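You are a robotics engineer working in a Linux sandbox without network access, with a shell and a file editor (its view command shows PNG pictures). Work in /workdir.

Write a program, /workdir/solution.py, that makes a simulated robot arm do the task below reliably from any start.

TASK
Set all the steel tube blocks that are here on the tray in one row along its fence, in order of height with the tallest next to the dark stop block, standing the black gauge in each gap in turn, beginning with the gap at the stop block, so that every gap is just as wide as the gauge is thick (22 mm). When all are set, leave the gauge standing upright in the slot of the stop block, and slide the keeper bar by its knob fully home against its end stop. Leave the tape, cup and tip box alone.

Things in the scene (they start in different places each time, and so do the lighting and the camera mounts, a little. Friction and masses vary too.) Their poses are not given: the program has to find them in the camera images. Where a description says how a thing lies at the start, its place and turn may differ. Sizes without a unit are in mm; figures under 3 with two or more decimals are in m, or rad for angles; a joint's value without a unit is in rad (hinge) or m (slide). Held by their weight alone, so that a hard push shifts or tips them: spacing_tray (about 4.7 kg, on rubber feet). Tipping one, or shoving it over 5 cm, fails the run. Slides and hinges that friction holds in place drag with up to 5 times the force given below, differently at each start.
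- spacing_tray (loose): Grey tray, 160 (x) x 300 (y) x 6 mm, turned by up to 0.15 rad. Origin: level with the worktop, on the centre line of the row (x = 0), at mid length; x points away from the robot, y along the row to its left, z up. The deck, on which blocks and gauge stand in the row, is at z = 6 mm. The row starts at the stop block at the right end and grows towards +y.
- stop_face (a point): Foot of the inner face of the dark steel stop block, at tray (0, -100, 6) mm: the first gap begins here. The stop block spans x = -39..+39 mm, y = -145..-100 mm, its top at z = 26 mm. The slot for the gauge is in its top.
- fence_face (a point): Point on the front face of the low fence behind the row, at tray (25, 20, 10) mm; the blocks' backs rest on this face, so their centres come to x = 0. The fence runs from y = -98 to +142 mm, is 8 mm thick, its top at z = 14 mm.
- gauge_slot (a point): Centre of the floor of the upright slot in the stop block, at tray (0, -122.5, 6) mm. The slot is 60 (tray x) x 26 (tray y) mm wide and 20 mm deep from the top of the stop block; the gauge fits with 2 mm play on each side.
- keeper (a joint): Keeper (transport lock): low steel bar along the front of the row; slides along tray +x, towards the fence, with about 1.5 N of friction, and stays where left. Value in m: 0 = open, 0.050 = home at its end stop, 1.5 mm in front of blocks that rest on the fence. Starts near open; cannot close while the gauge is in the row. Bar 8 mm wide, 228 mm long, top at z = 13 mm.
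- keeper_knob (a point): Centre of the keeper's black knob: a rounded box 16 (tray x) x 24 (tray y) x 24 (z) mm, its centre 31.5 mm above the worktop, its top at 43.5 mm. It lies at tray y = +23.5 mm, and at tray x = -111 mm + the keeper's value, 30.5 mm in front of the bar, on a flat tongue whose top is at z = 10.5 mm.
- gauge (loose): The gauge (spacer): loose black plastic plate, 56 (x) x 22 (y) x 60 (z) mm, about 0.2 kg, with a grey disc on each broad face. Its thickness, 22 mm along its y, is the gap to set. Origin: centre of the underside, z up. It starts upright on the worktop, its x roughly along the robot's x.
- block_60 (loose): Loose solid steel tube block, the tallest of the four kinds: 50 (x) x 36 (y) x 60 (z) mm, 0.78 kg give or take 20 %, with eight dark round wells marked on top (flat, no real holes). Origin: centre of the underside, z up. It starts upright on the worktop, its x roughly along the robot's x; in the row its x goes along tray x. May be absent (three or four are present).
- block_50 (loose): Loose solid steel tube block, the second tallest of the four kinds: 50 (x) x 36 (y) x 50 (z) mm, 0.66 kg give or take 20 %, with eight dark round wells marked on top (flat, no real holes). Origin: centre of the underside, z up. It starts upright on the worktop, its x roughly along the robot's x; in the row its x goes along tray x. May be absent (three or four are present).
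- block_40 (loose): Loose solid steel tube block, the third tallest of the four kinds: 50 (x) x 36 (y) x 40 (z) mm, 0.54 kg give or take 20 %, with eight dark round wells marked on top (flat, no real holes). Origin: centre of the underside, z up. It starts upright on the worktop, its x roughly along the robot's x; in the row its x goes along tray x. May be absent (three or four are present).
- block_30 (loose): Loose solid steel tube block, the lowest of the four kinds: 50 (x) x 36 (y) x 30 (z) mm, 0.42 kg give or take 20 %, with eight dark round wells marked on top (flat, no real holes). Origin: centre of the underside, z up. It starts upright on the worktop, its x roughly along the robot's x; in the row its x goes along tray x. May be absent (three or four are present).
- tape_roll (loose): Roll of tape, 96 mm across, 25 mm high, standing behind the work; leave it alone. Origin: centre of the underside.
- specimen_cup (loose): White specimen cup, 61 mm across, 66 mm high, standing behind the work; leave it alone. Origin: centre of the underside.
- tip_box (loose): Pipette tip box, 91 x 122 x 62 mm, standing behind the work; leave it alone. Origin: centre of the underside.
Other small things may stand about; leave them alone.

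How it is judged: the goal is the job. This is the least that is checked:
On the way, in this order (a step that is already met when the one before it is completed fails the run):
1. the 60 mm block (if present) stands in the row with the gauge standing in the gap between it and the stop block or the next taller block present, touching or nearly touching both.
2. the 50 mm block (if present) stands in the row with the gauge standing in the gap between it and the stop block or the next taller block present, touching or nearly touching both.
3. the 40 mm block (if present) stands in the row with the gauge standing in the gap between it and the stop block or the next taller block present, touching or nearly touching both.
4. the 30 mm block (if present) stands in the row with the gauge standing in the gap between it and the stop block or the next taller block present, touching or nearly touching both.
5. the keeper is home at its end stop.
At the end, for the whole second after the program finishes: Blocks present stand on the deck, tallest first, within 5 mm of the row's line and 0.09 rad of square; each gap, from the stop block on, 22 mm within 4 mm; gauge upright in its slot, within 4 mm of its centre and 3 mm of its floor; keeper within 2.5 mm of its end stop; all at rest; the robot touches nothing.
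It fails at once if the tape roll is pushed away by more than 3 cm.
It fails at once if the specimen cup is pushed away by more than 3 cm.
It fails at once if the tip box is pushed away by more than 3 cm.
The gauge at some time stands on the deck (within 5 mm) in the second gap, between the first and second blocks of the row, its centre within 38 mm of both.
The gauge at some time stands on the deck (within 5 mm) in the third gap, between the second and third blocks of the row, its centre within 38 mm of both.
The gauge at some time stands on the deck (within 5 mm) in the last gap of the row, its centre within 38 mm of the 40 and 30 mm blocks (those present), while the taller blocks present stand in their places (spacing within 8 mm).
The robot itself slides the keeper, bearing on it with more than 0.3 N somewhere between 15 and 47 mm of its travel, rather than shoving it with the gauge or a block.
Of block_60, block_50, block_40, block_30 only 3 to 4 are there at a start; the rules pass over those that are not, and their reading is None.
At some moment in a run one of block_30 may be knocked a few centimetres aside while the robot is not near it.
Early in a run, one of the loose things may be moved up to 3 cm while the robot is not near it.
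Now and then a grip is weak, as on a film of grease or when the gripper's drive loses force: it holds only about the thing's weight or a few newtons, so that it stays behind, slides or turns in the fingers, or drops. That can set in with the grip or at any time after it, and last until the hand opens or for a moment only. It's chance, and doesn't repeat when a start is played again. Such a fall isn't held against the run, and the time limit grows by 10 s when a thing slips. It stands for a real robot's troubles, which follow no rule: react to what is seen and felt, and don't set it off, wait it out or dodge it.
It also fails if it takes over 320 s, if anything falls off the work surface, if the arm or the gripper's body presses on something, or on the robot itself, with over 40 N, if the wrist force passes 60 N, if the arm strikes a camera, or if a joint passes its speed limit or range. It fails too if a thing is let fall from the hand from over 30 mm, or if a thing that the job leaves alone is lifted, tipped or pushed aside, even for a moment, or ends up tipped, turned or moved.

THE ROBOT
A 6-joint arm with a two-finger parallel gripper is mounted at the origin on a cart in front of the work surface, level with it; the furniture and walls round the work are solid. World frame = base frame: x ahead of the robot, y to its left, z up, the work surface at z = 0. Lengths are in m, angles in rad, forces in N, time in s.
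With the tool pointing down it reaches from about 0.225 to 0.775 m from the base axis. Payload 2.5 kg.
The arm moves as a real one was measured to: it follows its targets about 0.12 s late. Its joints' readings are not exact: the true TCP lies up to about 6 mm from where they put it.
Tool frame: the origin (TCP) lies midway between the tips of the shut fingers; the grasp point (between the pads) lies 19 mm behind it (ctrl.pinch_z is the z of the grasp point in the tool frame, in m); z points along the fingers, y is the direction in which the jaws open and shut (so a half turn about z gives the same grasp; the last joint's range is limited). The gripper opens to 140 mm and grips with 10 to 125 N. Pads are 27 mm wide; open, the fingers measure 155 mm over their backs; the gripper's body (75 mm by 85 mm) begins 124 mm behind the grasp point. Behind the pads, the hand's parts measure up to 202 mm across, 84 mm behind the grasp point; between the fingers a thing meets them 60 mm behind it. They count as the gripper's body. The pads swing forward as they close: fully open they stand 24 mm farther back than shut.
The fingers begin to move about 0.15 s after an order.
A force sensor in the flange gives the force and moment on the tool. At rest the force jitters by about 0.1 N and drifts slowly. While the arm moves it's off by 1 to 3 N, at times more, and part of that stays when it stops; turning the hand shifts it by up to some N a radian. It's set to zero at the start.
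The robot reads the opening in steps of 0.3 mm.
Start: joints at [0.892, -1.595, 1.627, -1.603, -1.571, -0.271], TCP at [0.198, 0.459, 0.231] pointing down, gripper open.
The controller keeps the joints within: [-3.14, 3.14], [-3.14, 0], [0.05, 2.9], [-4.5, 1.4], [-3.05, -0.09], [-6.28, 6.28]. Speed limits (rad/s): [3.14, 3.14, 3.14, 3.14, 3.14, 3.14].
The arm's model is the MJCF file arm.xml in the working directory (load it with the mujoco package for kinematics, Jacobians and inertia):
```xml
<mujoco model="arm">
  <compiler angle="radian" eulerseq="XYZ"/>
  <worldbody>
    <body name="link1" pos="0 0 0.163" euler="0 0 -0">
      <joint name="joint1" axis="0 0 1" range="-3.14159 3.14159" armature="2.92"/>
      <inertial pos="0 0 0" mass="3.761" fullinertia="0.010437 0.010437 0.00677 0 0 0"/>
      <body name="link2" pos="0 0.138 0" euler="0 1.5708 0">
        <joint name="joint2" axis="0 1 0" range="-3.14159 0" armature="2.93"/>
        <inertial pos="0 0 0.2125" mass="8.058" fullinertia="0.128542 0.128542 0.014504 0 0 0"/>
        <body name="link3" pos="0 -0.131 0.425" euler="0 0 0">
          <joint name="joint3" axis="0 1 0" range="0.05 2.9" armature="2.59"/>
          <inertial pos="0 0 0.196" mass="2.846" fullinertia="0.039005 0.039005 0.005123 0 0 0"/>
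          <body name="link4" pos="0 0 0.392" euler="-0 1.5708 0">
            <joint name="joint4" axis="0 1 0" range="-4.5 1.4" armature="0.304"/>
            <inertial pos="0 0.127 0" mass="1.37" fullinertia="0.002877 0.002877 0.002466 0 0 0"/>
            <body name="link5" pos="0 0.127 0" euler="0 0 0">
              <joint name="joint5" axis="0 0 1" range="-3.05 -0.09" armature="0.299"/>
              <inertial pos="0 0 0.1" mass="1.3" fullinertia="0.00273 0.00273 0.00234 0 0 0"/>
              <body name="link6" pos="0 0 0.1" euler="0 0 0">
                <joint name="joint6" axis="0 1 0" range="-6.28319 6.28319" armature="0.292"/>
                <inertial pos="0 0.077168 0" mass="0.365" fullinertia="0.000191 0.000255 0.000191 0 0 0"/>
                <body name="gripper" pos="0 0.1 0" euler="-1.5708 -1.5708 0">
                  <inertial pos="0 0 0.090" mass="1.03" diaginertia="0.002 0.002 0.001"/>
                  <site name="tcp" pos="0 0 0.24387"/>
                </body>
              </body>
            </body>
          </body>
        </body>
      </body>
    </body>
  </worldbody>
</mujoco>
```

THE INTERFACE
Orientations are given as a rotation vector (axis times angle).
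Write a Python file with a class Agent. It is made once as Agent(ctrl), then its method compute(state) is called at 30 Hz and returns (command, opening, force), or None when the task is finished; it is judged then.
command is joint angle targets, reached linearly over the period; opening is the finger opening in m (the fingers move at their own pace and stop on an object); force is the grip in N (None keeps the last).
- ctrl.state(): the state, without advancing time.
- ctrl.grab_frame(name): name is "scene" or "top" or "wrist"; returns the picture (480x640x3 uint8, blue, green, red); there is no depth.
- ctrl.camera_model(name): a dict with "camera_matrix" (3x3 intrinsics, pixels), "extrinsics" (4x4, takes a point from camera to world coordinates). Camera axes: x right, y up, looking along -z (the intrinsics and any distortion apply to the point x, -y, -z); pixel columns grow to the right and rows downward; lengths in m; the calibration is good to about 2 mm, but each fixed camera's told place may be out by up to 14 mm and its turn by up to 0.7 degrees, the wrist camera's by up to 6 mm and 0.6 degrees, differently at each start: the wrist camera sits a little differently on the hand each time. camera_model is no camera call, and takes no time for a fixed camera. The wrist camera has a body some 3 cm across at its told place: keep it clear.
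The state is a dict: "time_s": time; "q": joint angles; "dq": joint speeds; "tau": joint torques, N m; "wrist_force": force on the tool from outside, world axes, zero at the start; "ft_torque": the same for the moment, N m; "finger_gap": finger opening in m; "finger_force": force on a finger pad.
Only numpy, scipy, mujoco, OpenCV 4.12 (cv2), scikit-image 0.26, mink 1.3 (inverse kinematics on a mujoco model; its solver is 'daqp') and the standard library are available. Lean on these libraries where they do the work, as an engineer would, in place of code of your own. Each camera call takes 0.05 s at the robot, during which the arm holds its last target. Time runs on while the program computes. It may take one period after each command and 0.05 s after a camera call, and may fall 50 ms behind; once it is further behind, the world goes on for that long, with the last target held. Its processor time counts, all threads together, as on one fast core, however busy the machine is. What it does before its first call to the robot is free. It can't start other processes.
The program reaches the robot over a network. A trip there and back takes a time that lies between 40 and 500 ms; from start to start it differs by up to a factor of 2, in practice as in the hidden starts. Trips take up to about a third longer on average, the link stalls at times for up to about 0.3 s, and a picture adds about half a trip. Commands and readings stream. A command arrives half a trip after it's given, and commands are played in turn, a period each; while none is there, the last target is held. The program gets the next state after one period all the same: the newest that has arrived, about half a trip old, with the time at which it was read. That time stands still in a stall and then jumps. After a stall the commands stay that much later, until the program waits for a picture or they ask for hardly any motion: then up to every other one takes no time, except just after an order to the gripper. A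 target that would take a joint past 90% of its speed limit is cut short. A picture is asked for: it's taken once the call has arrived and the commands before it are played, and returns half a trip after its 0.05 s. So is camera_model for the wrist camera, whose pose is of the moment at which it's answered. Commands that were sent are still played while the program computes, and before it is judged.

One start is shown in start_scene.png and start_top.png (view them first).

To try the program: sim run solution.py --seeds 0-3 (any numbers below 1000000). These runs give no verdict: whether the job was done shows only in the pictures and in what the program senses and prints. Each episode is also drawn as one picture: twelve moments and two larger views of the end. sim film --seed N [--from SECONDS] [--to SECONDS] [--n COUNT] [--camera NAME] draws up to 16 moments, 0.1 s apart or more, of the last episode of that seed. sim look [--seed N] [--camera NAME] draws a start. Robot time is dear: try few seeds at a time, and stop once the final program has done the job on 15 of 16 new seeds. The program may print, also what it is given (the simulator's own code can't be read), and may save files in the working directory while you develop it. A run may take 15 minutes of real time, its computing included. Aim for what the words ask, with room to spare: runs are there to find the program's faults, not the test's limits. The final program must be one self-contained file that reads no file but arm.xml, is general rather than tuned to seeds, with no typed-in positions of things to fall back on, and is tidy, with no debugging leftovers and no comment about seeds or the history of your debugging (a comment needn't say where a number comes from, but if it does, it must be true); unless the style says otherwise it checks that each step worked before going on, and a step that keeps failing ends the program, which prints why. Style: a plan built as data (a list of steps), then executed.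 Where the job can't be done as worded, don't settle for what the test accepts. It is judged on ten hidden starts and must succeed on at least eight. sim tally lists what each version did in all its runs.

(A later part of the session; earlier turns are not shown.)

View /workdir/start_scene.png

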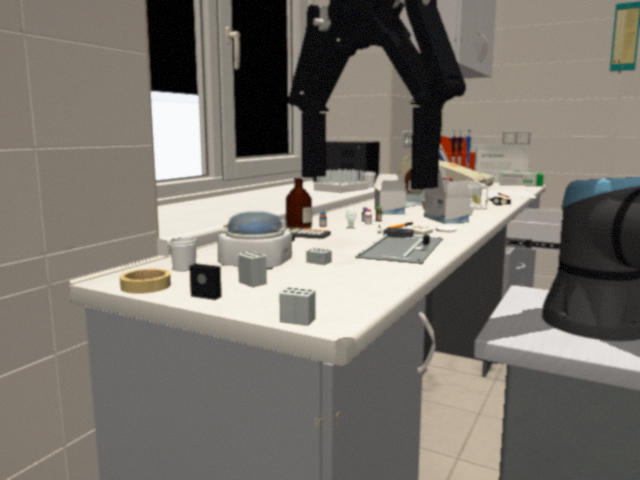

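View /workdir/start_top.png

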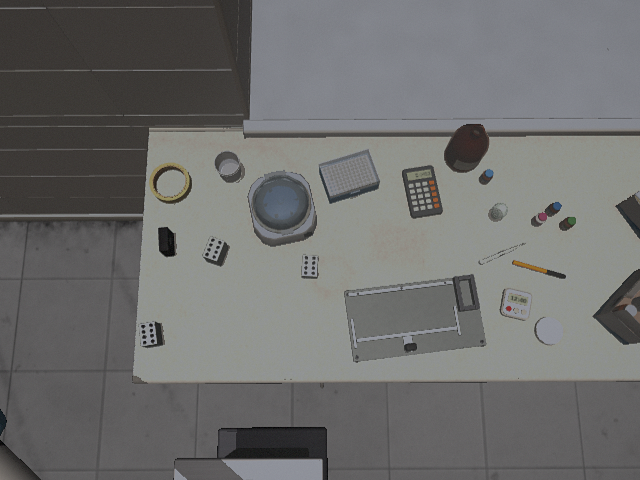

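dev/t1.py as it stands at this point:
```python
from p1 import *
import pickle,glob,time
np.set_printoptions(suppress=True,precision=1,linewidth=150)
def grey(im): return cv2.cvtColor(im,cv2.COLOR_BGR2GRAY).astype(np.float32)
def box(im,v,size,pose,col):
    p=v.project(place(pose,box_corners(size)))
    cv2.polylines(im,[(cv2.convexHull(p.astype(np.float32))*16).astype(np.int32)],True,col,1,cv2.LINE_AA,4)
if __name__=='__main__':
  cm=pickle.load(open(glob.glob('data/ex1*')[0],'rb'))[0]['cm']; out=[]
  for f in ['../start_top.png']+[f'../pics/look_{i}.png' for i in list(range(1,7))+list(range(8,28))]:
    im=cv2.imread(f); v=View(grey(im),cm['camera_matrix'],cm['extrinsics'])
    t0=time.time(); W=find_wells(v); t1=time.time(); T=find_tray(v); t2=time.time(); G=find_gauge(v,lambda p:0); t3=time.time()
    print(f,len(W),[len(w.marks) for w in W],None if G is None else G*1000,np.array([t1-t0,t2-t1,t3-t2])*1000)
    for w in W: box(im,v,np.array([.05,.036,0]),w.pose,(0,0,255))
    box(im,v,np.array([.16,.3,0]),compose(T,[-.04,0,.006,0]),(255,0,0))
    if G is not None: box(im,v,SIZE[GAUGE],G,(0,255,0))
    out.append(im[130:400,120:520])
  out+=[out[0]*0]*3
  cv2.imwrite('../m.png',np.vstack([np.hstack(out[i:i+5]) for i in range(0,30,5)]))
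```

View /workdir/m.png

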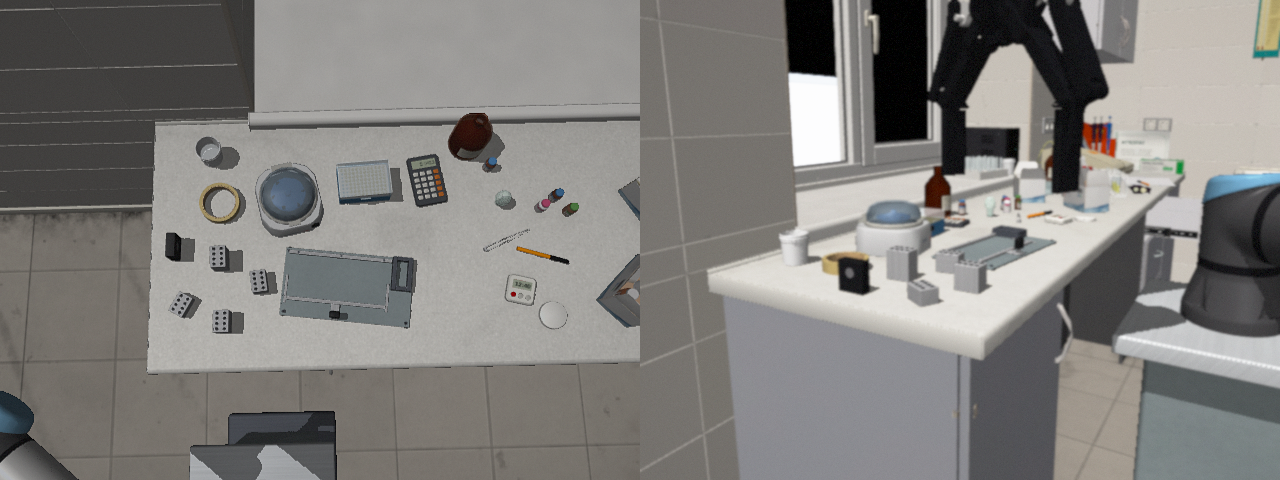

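```bash
cd /workdir; cat dev/p1.py dev/p2.py dev/tail.py > dev/dbg.py; time sim run dev/dbg.py --seeds 13,14,23,25 > out.txt; grep -v ' grip \| release ' out.txt
```

```text
seed 13: ran (127.66 s, 1.38 s of it while the program computed)
  peaks (forces smoothed over 0.04 s; joint_speed as a share of its limit): {'wrist_N': 11.78, 'joint_speed': 0.46}
  printed:
    tag 2234962_1791
        10.5 #6 cal [3, 3, 1, 3, 2] [ 0.  50.1 40.  60.1 39.2] [ 0.   4.8  3.2 -4.4 -1.2  5.5] [ 1.9 -2.6  2.3] [ 507. -331.    0.  -76.]
        10.5 #6 knob 0.65 12.7
    [ 12.2 s] Found block_60, block_50, block_40.
        13.5 #8 gauge [137.8 579.   -0.  252.5] 0.0 1.25
        14.4 #9 gauge [108.9 571.4  -0.  242.8] 0.96 0.5
        26.6 #11 hold gauge -0.2
        30.5 #12 gauge [ -3.7 -88.6   6.    2.9] 0.83 0.42
        32.6 #13 block_60 True [ -16.2  378.    -0.  -485.3]
        41.5 #14 hold block_60 -0.2
        45.5 #15 block_60 True [ -0.4 -59.7   6.   -0.7]
        46.3 #16 gauge [ -3.6 -88.7   6.   -0.7] 0.93 0.42
    [ 46.3 s] block_60 set, gap 22.3 mm.
        46.3 #16 gauge [ -3.6 -88.7   6.   -0.7] 0.93 0.42
        52.5 #17 hold gauge -0.5
        56.4 #18 gauge [ -3.7 -15.2   6.    4.9] 0.79 0.42
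        56.4 #18 gauge [ -3.7 -15.2   6.    4.9] 0.79 0.42
        59.9 #19 hold gauge -0.8
        63.8 #20 gauge [ -3.7 -30.7   6.   -1.3] 0.82 0.43
        65.5 #21 block_50 True [-65.8 287.4  -0.  -57.9]
        73.1 #22 hold block_50 -0.5
        77.1 #23 block_50 True [-0.7 -1.4  6.   0.6]
        78.0 #24 gauge [ -3.7 -30.8   6.   -0.9] 0.86 0.44
    [ 78.0 s] block_50 set, gap 22.4 mm.
        78.0 #24 gauge [ -3.7 -30.8   6.   -0.9] 0.86 0.44
        83.7 #25 hold gauge 0.5
        87.5 #26 gauge [-3.7 28.   6.   0.2] 0.84 0.43
        89.4 #27 block_40 True [  2.3 435.1  -0.   50.7]
        97.8 #28 hold block_40 -0.2
       101.9 #29 block_40 True [-0.5 57.   6.  -0.5]
       102.8 #30 gauge [-3.7 27.7  6.  -0.8] 0.97 0.44
    [102.8 s] block_40 set, gap 22.4 mm.
       102.8 #30 gauge [-3.7 27.7  6.  -0.8] 0.97 0.44
       109.2 #31 hold gauge -0.0
       112.9 #32 gauge [  -1.7 -122.     6.     3.4] 0.61 0.42
       115.4 #34 knob 0.67 10.3
       120.2 #36 push [-2.2  0.6  1.9]
       121.0 #37 push [-2.9  0.8  2.3]
       121.7 #38 push [-5.9  1.7  4.6]
       122.6 #39 push [-9.4  2.6  7. ]
       125.1 #40 knob 0.89 49.8
    [126.3 s] Done: the row is set, the gauge stowed and the keeper home.
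seed 14: ran (139.56 s, 1.38 s of it while the program computed)
  peaks (forces smoothed over 0.04 s; joint_speed as a share of its limit): {'wrist_N': 11.01, 'joint_speed': 0.46}
  printed:
    tag 2234959_1795
        10.7 #6 cal [3, 3, 3, 3] [ 0.  60.5 40.5 31.3] [ 0.   4.7  2.5 -3.9 -1.6  3.9] [ 3.6 -2.1  0.4] [ 540. -287.    0.  103.]
        10.7 #6 knob 0.78 1.6
    [ 10.7 s] Found block_60, block_40, block_30.
        12.7 #7 gauge [176.7 332.3  -0.   48.7] 0.0 0.59
        13.7 #8 gauge [177.  323.8  -0.   43.8] 1.0 0.31
        24.7 #10 hold gauge 0.7
        28.7 #11 gauge [ -3.7 -88.8   6.    1.7] 0.96 0.42
        30.6 #12 block_60 True [ -88.4  247.8   -0.  -388.3]
        38.4 #13 hold block_60 -2.2
        42.3 #14 block_60 True [ -0.2 -59.6   6.   -0.6]
        43.2 #15 gauge [ -3.7 -88.7   6.    0.3] 0.96 0.43
    [ 43.2 s] block_60 set, gap 22.4 mm.
        43.2 #15 gauge [ -3.7 -88.7   6.    0.3] 0.96 0.43
        49.4 #16 hold gauge 0.5
        53.4 #17 gauge [ -3.8 -15.2   6.    1.6] 0.96 0.42
        53.4 #17 gauge [ -3.8 -15.2   6.    1.6] 0.96 0.42
        56.9 #18 hold gauge 0.5
        60.9 #19 gauge [ -3.8 -30.8   6.    2. ] 0.9 0.45
        63.1 #20 block_40 True [ -8.7 474.   -0.   97.4]
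        71.7 #21 hold block_40 0.1
        75.8 #22 block_40 True [-0.4 -1.4  6.  -0.3]
        76.7 #23 gauge [ -3.8 -30.4   6.    2.6] 0.69 0.45
    [ 76.7 s] block_40 set, gap 22.3 mm.
        76.7 #23 gauge [ -3.8 -30.4   6.    2.6] 0.69 0.45
        82.7 #24 hold gauge 0.5
        86.8 #25 gauge [-3.8 27.9  6.  -0.8] 0.97 0.44
        88.8 #26 block_30 True [ 110.4  436.9   -0.  -296.2]
    [ 91.9 s] Stand(thing='block_30', after='block_40', slack=0.0): block_30 is not between the fingers.
        94.4 #28 block_30 True [ 109.9  436.9   -0.  -296.7]
        96.3 #29 gauge [-3.8 27.7  6.  -1.9] 0.97 0.44
        98.3 #30 block_30 True [ 109.9  436.9   -0.  -297.1]
       107.3 #31 hold block_30 0.2
       111.5 #32 block_30 True [-0.4 56.8  6.  -0.1]
       112.4 #33 gauge [-3.8 28.7  6.  -0.7] 0.6 0.44
    [112.4 s] block_30 set, gap 22.4 mm.
       112.4 #33 gauge [-3.8 28.7  6.  -0.7] 0.6 0.44
       119.0 #34 hold gauge -2.5
       122.8 #35 gauge [  -1.9 -112.5    6.    -6.7] 0.41 0.44
       122.8 #35 gauge [   0.2 -114.1   26.    -8.4] 0.19 0.43
       124.1 #36 disc -0.0022500000000000003
       126.8 #38 knob 0.72 1.3
       132.0 #40 push [-2.1  0.2  1.1]
       132.8 #41 push [-2.4  0.2  1.8]
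       133.6 #42 push [-5.8  0.6  3.7]
       134.4 #43 push [-9.2  0.8  6. ]
       136.9 #44 knob 0.41 50.7
    [138.2 s] Done: the row is set, the gauge stowed and the keeper home.
seed 23: ran (128.17 s, 1.68 s of it while the program computed)
  peaks (forces smoothed over 0.04 s; joint_speed as a share of its limit): {'wrist_N': 13.18, 'joint_speed': 0.51}
  printed:
    tag 2234959_1794
        11.0 #6 cal [3, 3, 3, 3] [ 0.  39.8 30.  60.2] [ 0.   4.9  1.9 -3.9 -1.1  3.9] [ 1.6 -0.3  4.2] [ 486. -325.    0. -121.]
        11.0 #6 knob 0.39 7.6
    [ 11.0 s] Found block_60, block_40, block_30.
        13.3 #7 gauge [ -0.9 477.7  -0.   65.8] 1.0 0.18
        24.1 #9 hold gauge 0.2
        28.1 #10 gauge [ -3.7 -88.9   6.    2.6] 0.99 0.24
        30.2 #11 block_60 True [ -78.   397.    -0.  -230.8]
        38.8 #12 hold block_60 -0.1
        42.9 #13 block_60 True [ -0.5 -59.6   6.    1.5]
        43.8 #14 gauge [ -3.7 -88.7   6.    1.7] 0.96 0.26
    [ 43.8 s] block_60 set, gap 22.3 mm.
        43.8 #14 gauge [ -3.7 -88.7   6.    1.7] 0.96 0.26
        50.0 #15 hold gauge -0.2
        54.0 #16 gauge [ -3.9 -15.6   6.    0.3] 1.0 0.25
        54.0 #16 gauge [ -3.9 -15.6   6.    0.3] 1.0 0.25
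        57.4 #17 hold gauge 0.2
        61.4 #18 gauge [ -3.9 -30.5   6.   -4.3] 1.0 0.24
        62.9 #19 block_40 True [  41.   204.7   -0.  -279.9]
        70.6 #20 hold block_40 -3.7
        74.7 #21 block_40 True [-0.2 -1.2  6.  -0.2]
        75.6 #22 gauge [ -3.9 -30.5   6.   -1.4] 0.96 0.24
    [ 75.6 s] block_40 set, gap 22.6 mm.
        75.6 #22 gauge [ -3.9 -30.5   6.   -1.4] 0.96 0.24
        81.7 #23 hold gauge 0.2
        85.7 #24 gauge [-3.9 28.   6.  -3.7] 1.0 0.23
        87.7 #25 block_30 True [-153.2  467.    -0.   410.6]
        88.7 #26 block_30 True [-153.1  466.9   -0.   412.3]
        97.4 #27 hold block_30 -0.4
       101.8 #28 block_30 True [-0.6 57.1  6.  -2.1]
       102.7 #29 gauge [-3.9 27.9  6.   0.6] 0.97 0.23
    [102.7 s] block_30 set, gap 22.3 mm.
       102.7 #29 gauge [-3.9 27.9  6.   0.6] 0.97 0.23
       109.2 #30 hold gauge 0.5
       113.1 #31 gauge [  -0.2 -122.3    6.     1.2] 0.88 0.24
       115.7 #33 knob 0.78 7.4
       120.7 #35 push [-5.9  1.6  3.7]
       121.5 #36 push [-5.7  1.7  3.7]
       122.3 #37 push [-7.1  2.4  4.9]
       123.1 #38 push [-10.4   3.4   7.3]
       125.5 #39 knob 0.89 49.8
    [126.8 s] Done: the row is set, the gauge stowed and the keeper home.
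seed 25: ran (159.67 s, 1.29 s of it while the program computed)
  peaks (forces smoothed over 0.04 s; joint_speed as a share of its limit): {'wrist_N': 13.34, 'joint_speed': 0.46}
  printed:
    tag 2234962_1796
        10.9 #6 cal [3, 3, 3, 3, 1, 1, 2] [-0.  49.5 39.3 59.7 29.3 37.1 29.1] [ 0.   4.1  3.4 -4.9 -1.1  4.4] [4.1 2.7 0.4] [ 504. -308.   -0.  -44.]
        10.9 #6 knob 0.7 2.9
    [ 10.9 s] Found block_60, block_50, block_40, block_30.
        13.0 #7 gauge [ 124.3  453.2    0.  -173. ] 1.0 0.2
        13.8 #8 gauge [ 124.5  453.1    0.  -173.2] 1.0 0.2
        25.0 #10 hold gauge -2.8
        28.8 #11 gauge [ -3.4 -88.7   6.    3.1] 0.88 0.22
        31.1 #12 block_60 True [-59.1 471.7   0.  182.1]
    [ 34.0 s] Stand(thing='block_60', after=None, slack=0.0): block_60 is not between the fingers.
        36.0 #14 block_60 True [-60.6 471.4   0.  181.6]
        38.4 #15 gauge [ -3.4 -88.7   6.    4.1] 0.89 0.23
        40.7 #16 block_60 True [-60.6 471.4   0.  180.6]
        49.8 #17 hold block_60 -0.5
        53.9 #18 block_60 True [ -0.4 -59.5   6.    0.2]
        54.7 #19 gauge [ -3.4 -88.6   6.    3.9] 0.88 0.22
    [ 54.7 s] block_60 set, gap 22.4 mm.
        54.7 #19 gauge [ -3.4 -88.6   6.    3.9] 0.88 0.22
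        60.8 #20 hold gauge 0.2
        64.7 #21 gauge [ -3.8 -15.2   6.   -2.1] 1.0 0.22
        64.7 #21 gauge [ -3.8 -15.2   6.   -2.1] 1.0 0.22
        68.1 #22 hold gauge 0.5
        72.0 #23 gauge [ -3.8 -30.4   6.   -1.5] 0.99 0.22
        73.9 #24 block_50 True [-36.5 345.5   0.  246.7]
        81.7 #25 hold block_50 -0.5
        85.8 #26 block_50 True [-0.4 -1.   6.   1.1]
        86.6 #27 gauge [ -3.8 -30.4   6.   -1.4] 0.99 0.22
    [ 86.6 s] block_50 set, gap 22.6 mm.
        86.6 #27 gauge [ -3.8 -30.4   6.   -1.4] 0.99 0.22
        92.5 #28 hold gauge 0.5
        96.2 #29 gauge [-3.8 28.2  6.   1.4] 0.97 0.22
        97.7 #30 block_40 True [-21.7 279.    0.   60.8]
       105.0 #31 hold block_40 -0.5
       109.1 #32 block_40 True [-0.6 57.6  6.  -0. ]
       110.0 #33 gauge [-3.8 28.1  6.   1.9] 0.97 0.22
    [110.0 s] block_40 set, gap 22.5 mm.
       110.0 #33 gauge [-3.8 28.1  6.   1.9] 0.97 0.22
       115.9 #34 hold gauge 0.5
       119.8 #35 gauge [-3.8 86.8  6.   0.9] 0.87 0.22
       121.6 #36 block_30 True [-65.5 424.6   0.   -3.3]
       129.1 #37 hold block_30 -0.6
       133.3 #38 block_30 True [ -0.5 116.    6.   -0. ]
       134.1 #39 gauge [-3.8 86.6  6.   0.2] 0.93 0.22
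    [134.1 s] block_30 set, gap 22.5 mm.
       134.1 #39 gauge [-3.8 86.6  6.   0.2] 0.93 0.22
       141.0 #40 hold gauge 0.5
       144.7 #41 gauge [   0.6 -122.5    6.     1.1] 0.92 0.22
       147.3 #43 knob 0.78 2.8
       152.4 #45 push [-4.   1.2  2.4]
       153.1 #46 push [-4.4  1.2  2.7]
       153.9 #47 push [-7.7  1.8  4.8]
       154.6 #48 push [-11.    2.9   7.2]
       157.1 #49 knob 0.89 49.9
    [158.3 s] Done: the row is set, the gauge stowed and the keeper home.
seed 13 drawn, picture: /workdir/pics/film_10_13.png
seed 14 drawn, picture: /workdir/pics/film_10_14.png
seed 23 drawn, picture: /workdir/pics/film_10_23.png
seed 25 drawn, picture: /workdir/pics/film_10_25.png
4 run

real	4m28.260s
user	0m0.033s
sys	0m0.012s
```

```bash
cd /workdir/dev; python - <<'E'
from t1 import *
out=[]
for t,ii in (('2234959_1795',(11,15,23,33)),('2234959_1795',(35,44,38,19)),('2234962_1791',(12,20,24,32))):
    rec,log=pickle.load(open(glob.glob(f'data/run_{t}*')[0],'rb'))
    out.append(np.hstack([cv2.resize(rec[i]['g'][70:230,260:420],None,fx=3,fy=3,interpolation=cv2.INTER_CUBIC) for i in ii]))
cv2.imwrite('../m2.png',np.vstack(out))
E
```

View /workdir/m2.png

View /workdir/pics/film_10_14.png

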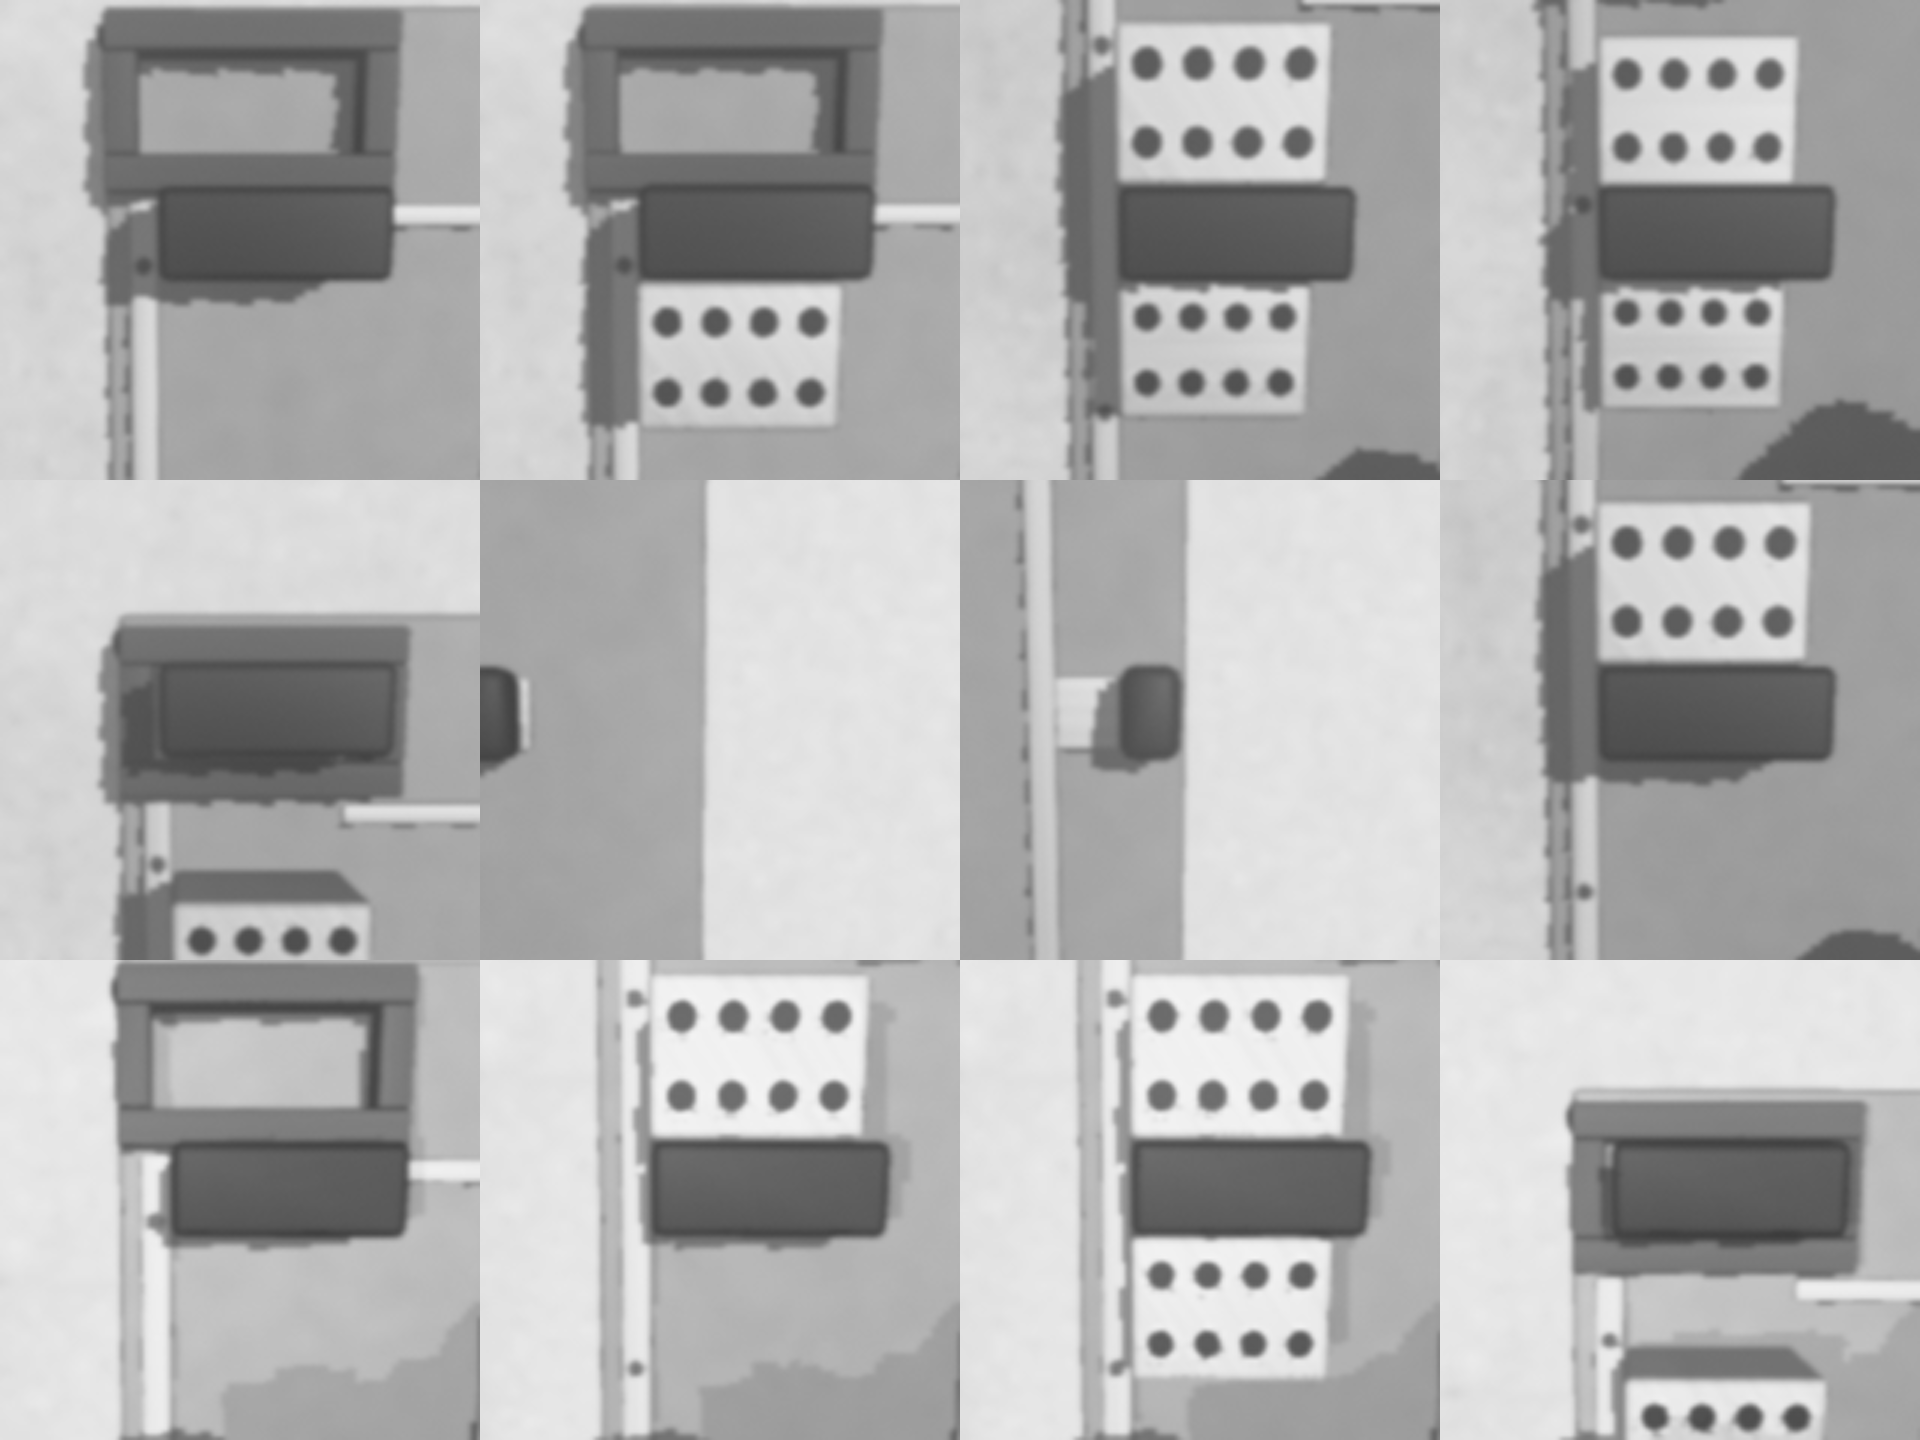

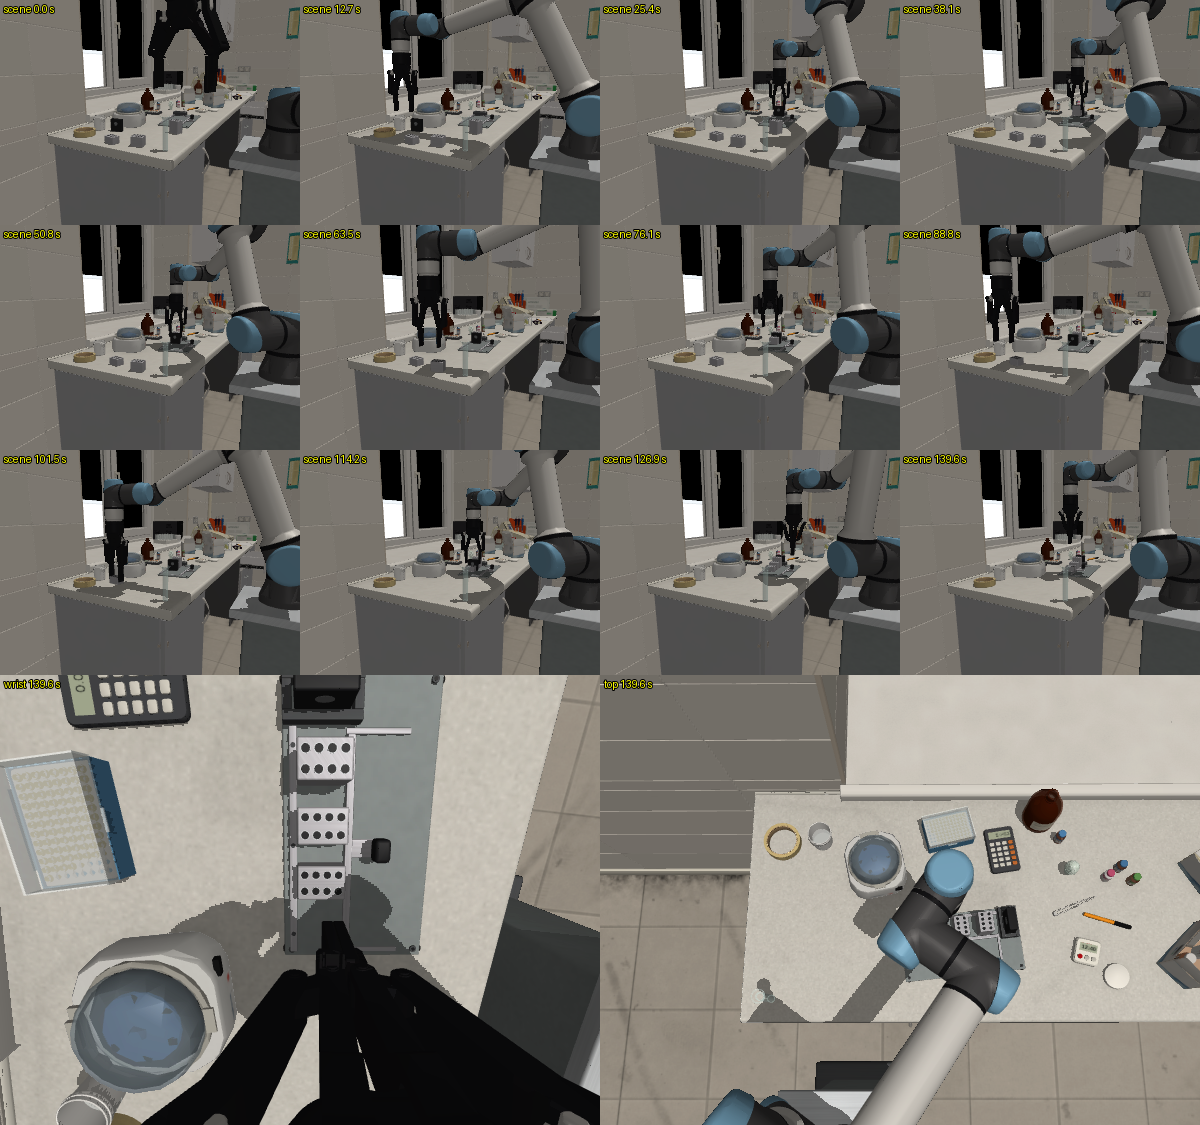

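```bash
cd /workdir; sim look --seed 14 --camera scene; cd dev; python - <<'E'
from t1 import *
rec,log=pickle.load(open(glob.glob(f'data/run_2234959_1795*')[0],'rb'))
sc=cv2.imread(sorted(glob.glob('../pics/look_*'),key=lambda f:int(f.split('_')[1][:-4]))[-1])
c=lambda i:cv2.cvtColor(rec[i]['g'],cv2.COLOR_GRAY2BGR)
cv2.imwrite('../m.png',np.vstack([np.hstack([sc,c(1),c(5)]),np.hstack([c(6),c(20),c(0)])]))
E
```

View /workdir/m.png

```text
picture: /workdir/pics/look_28.png
```

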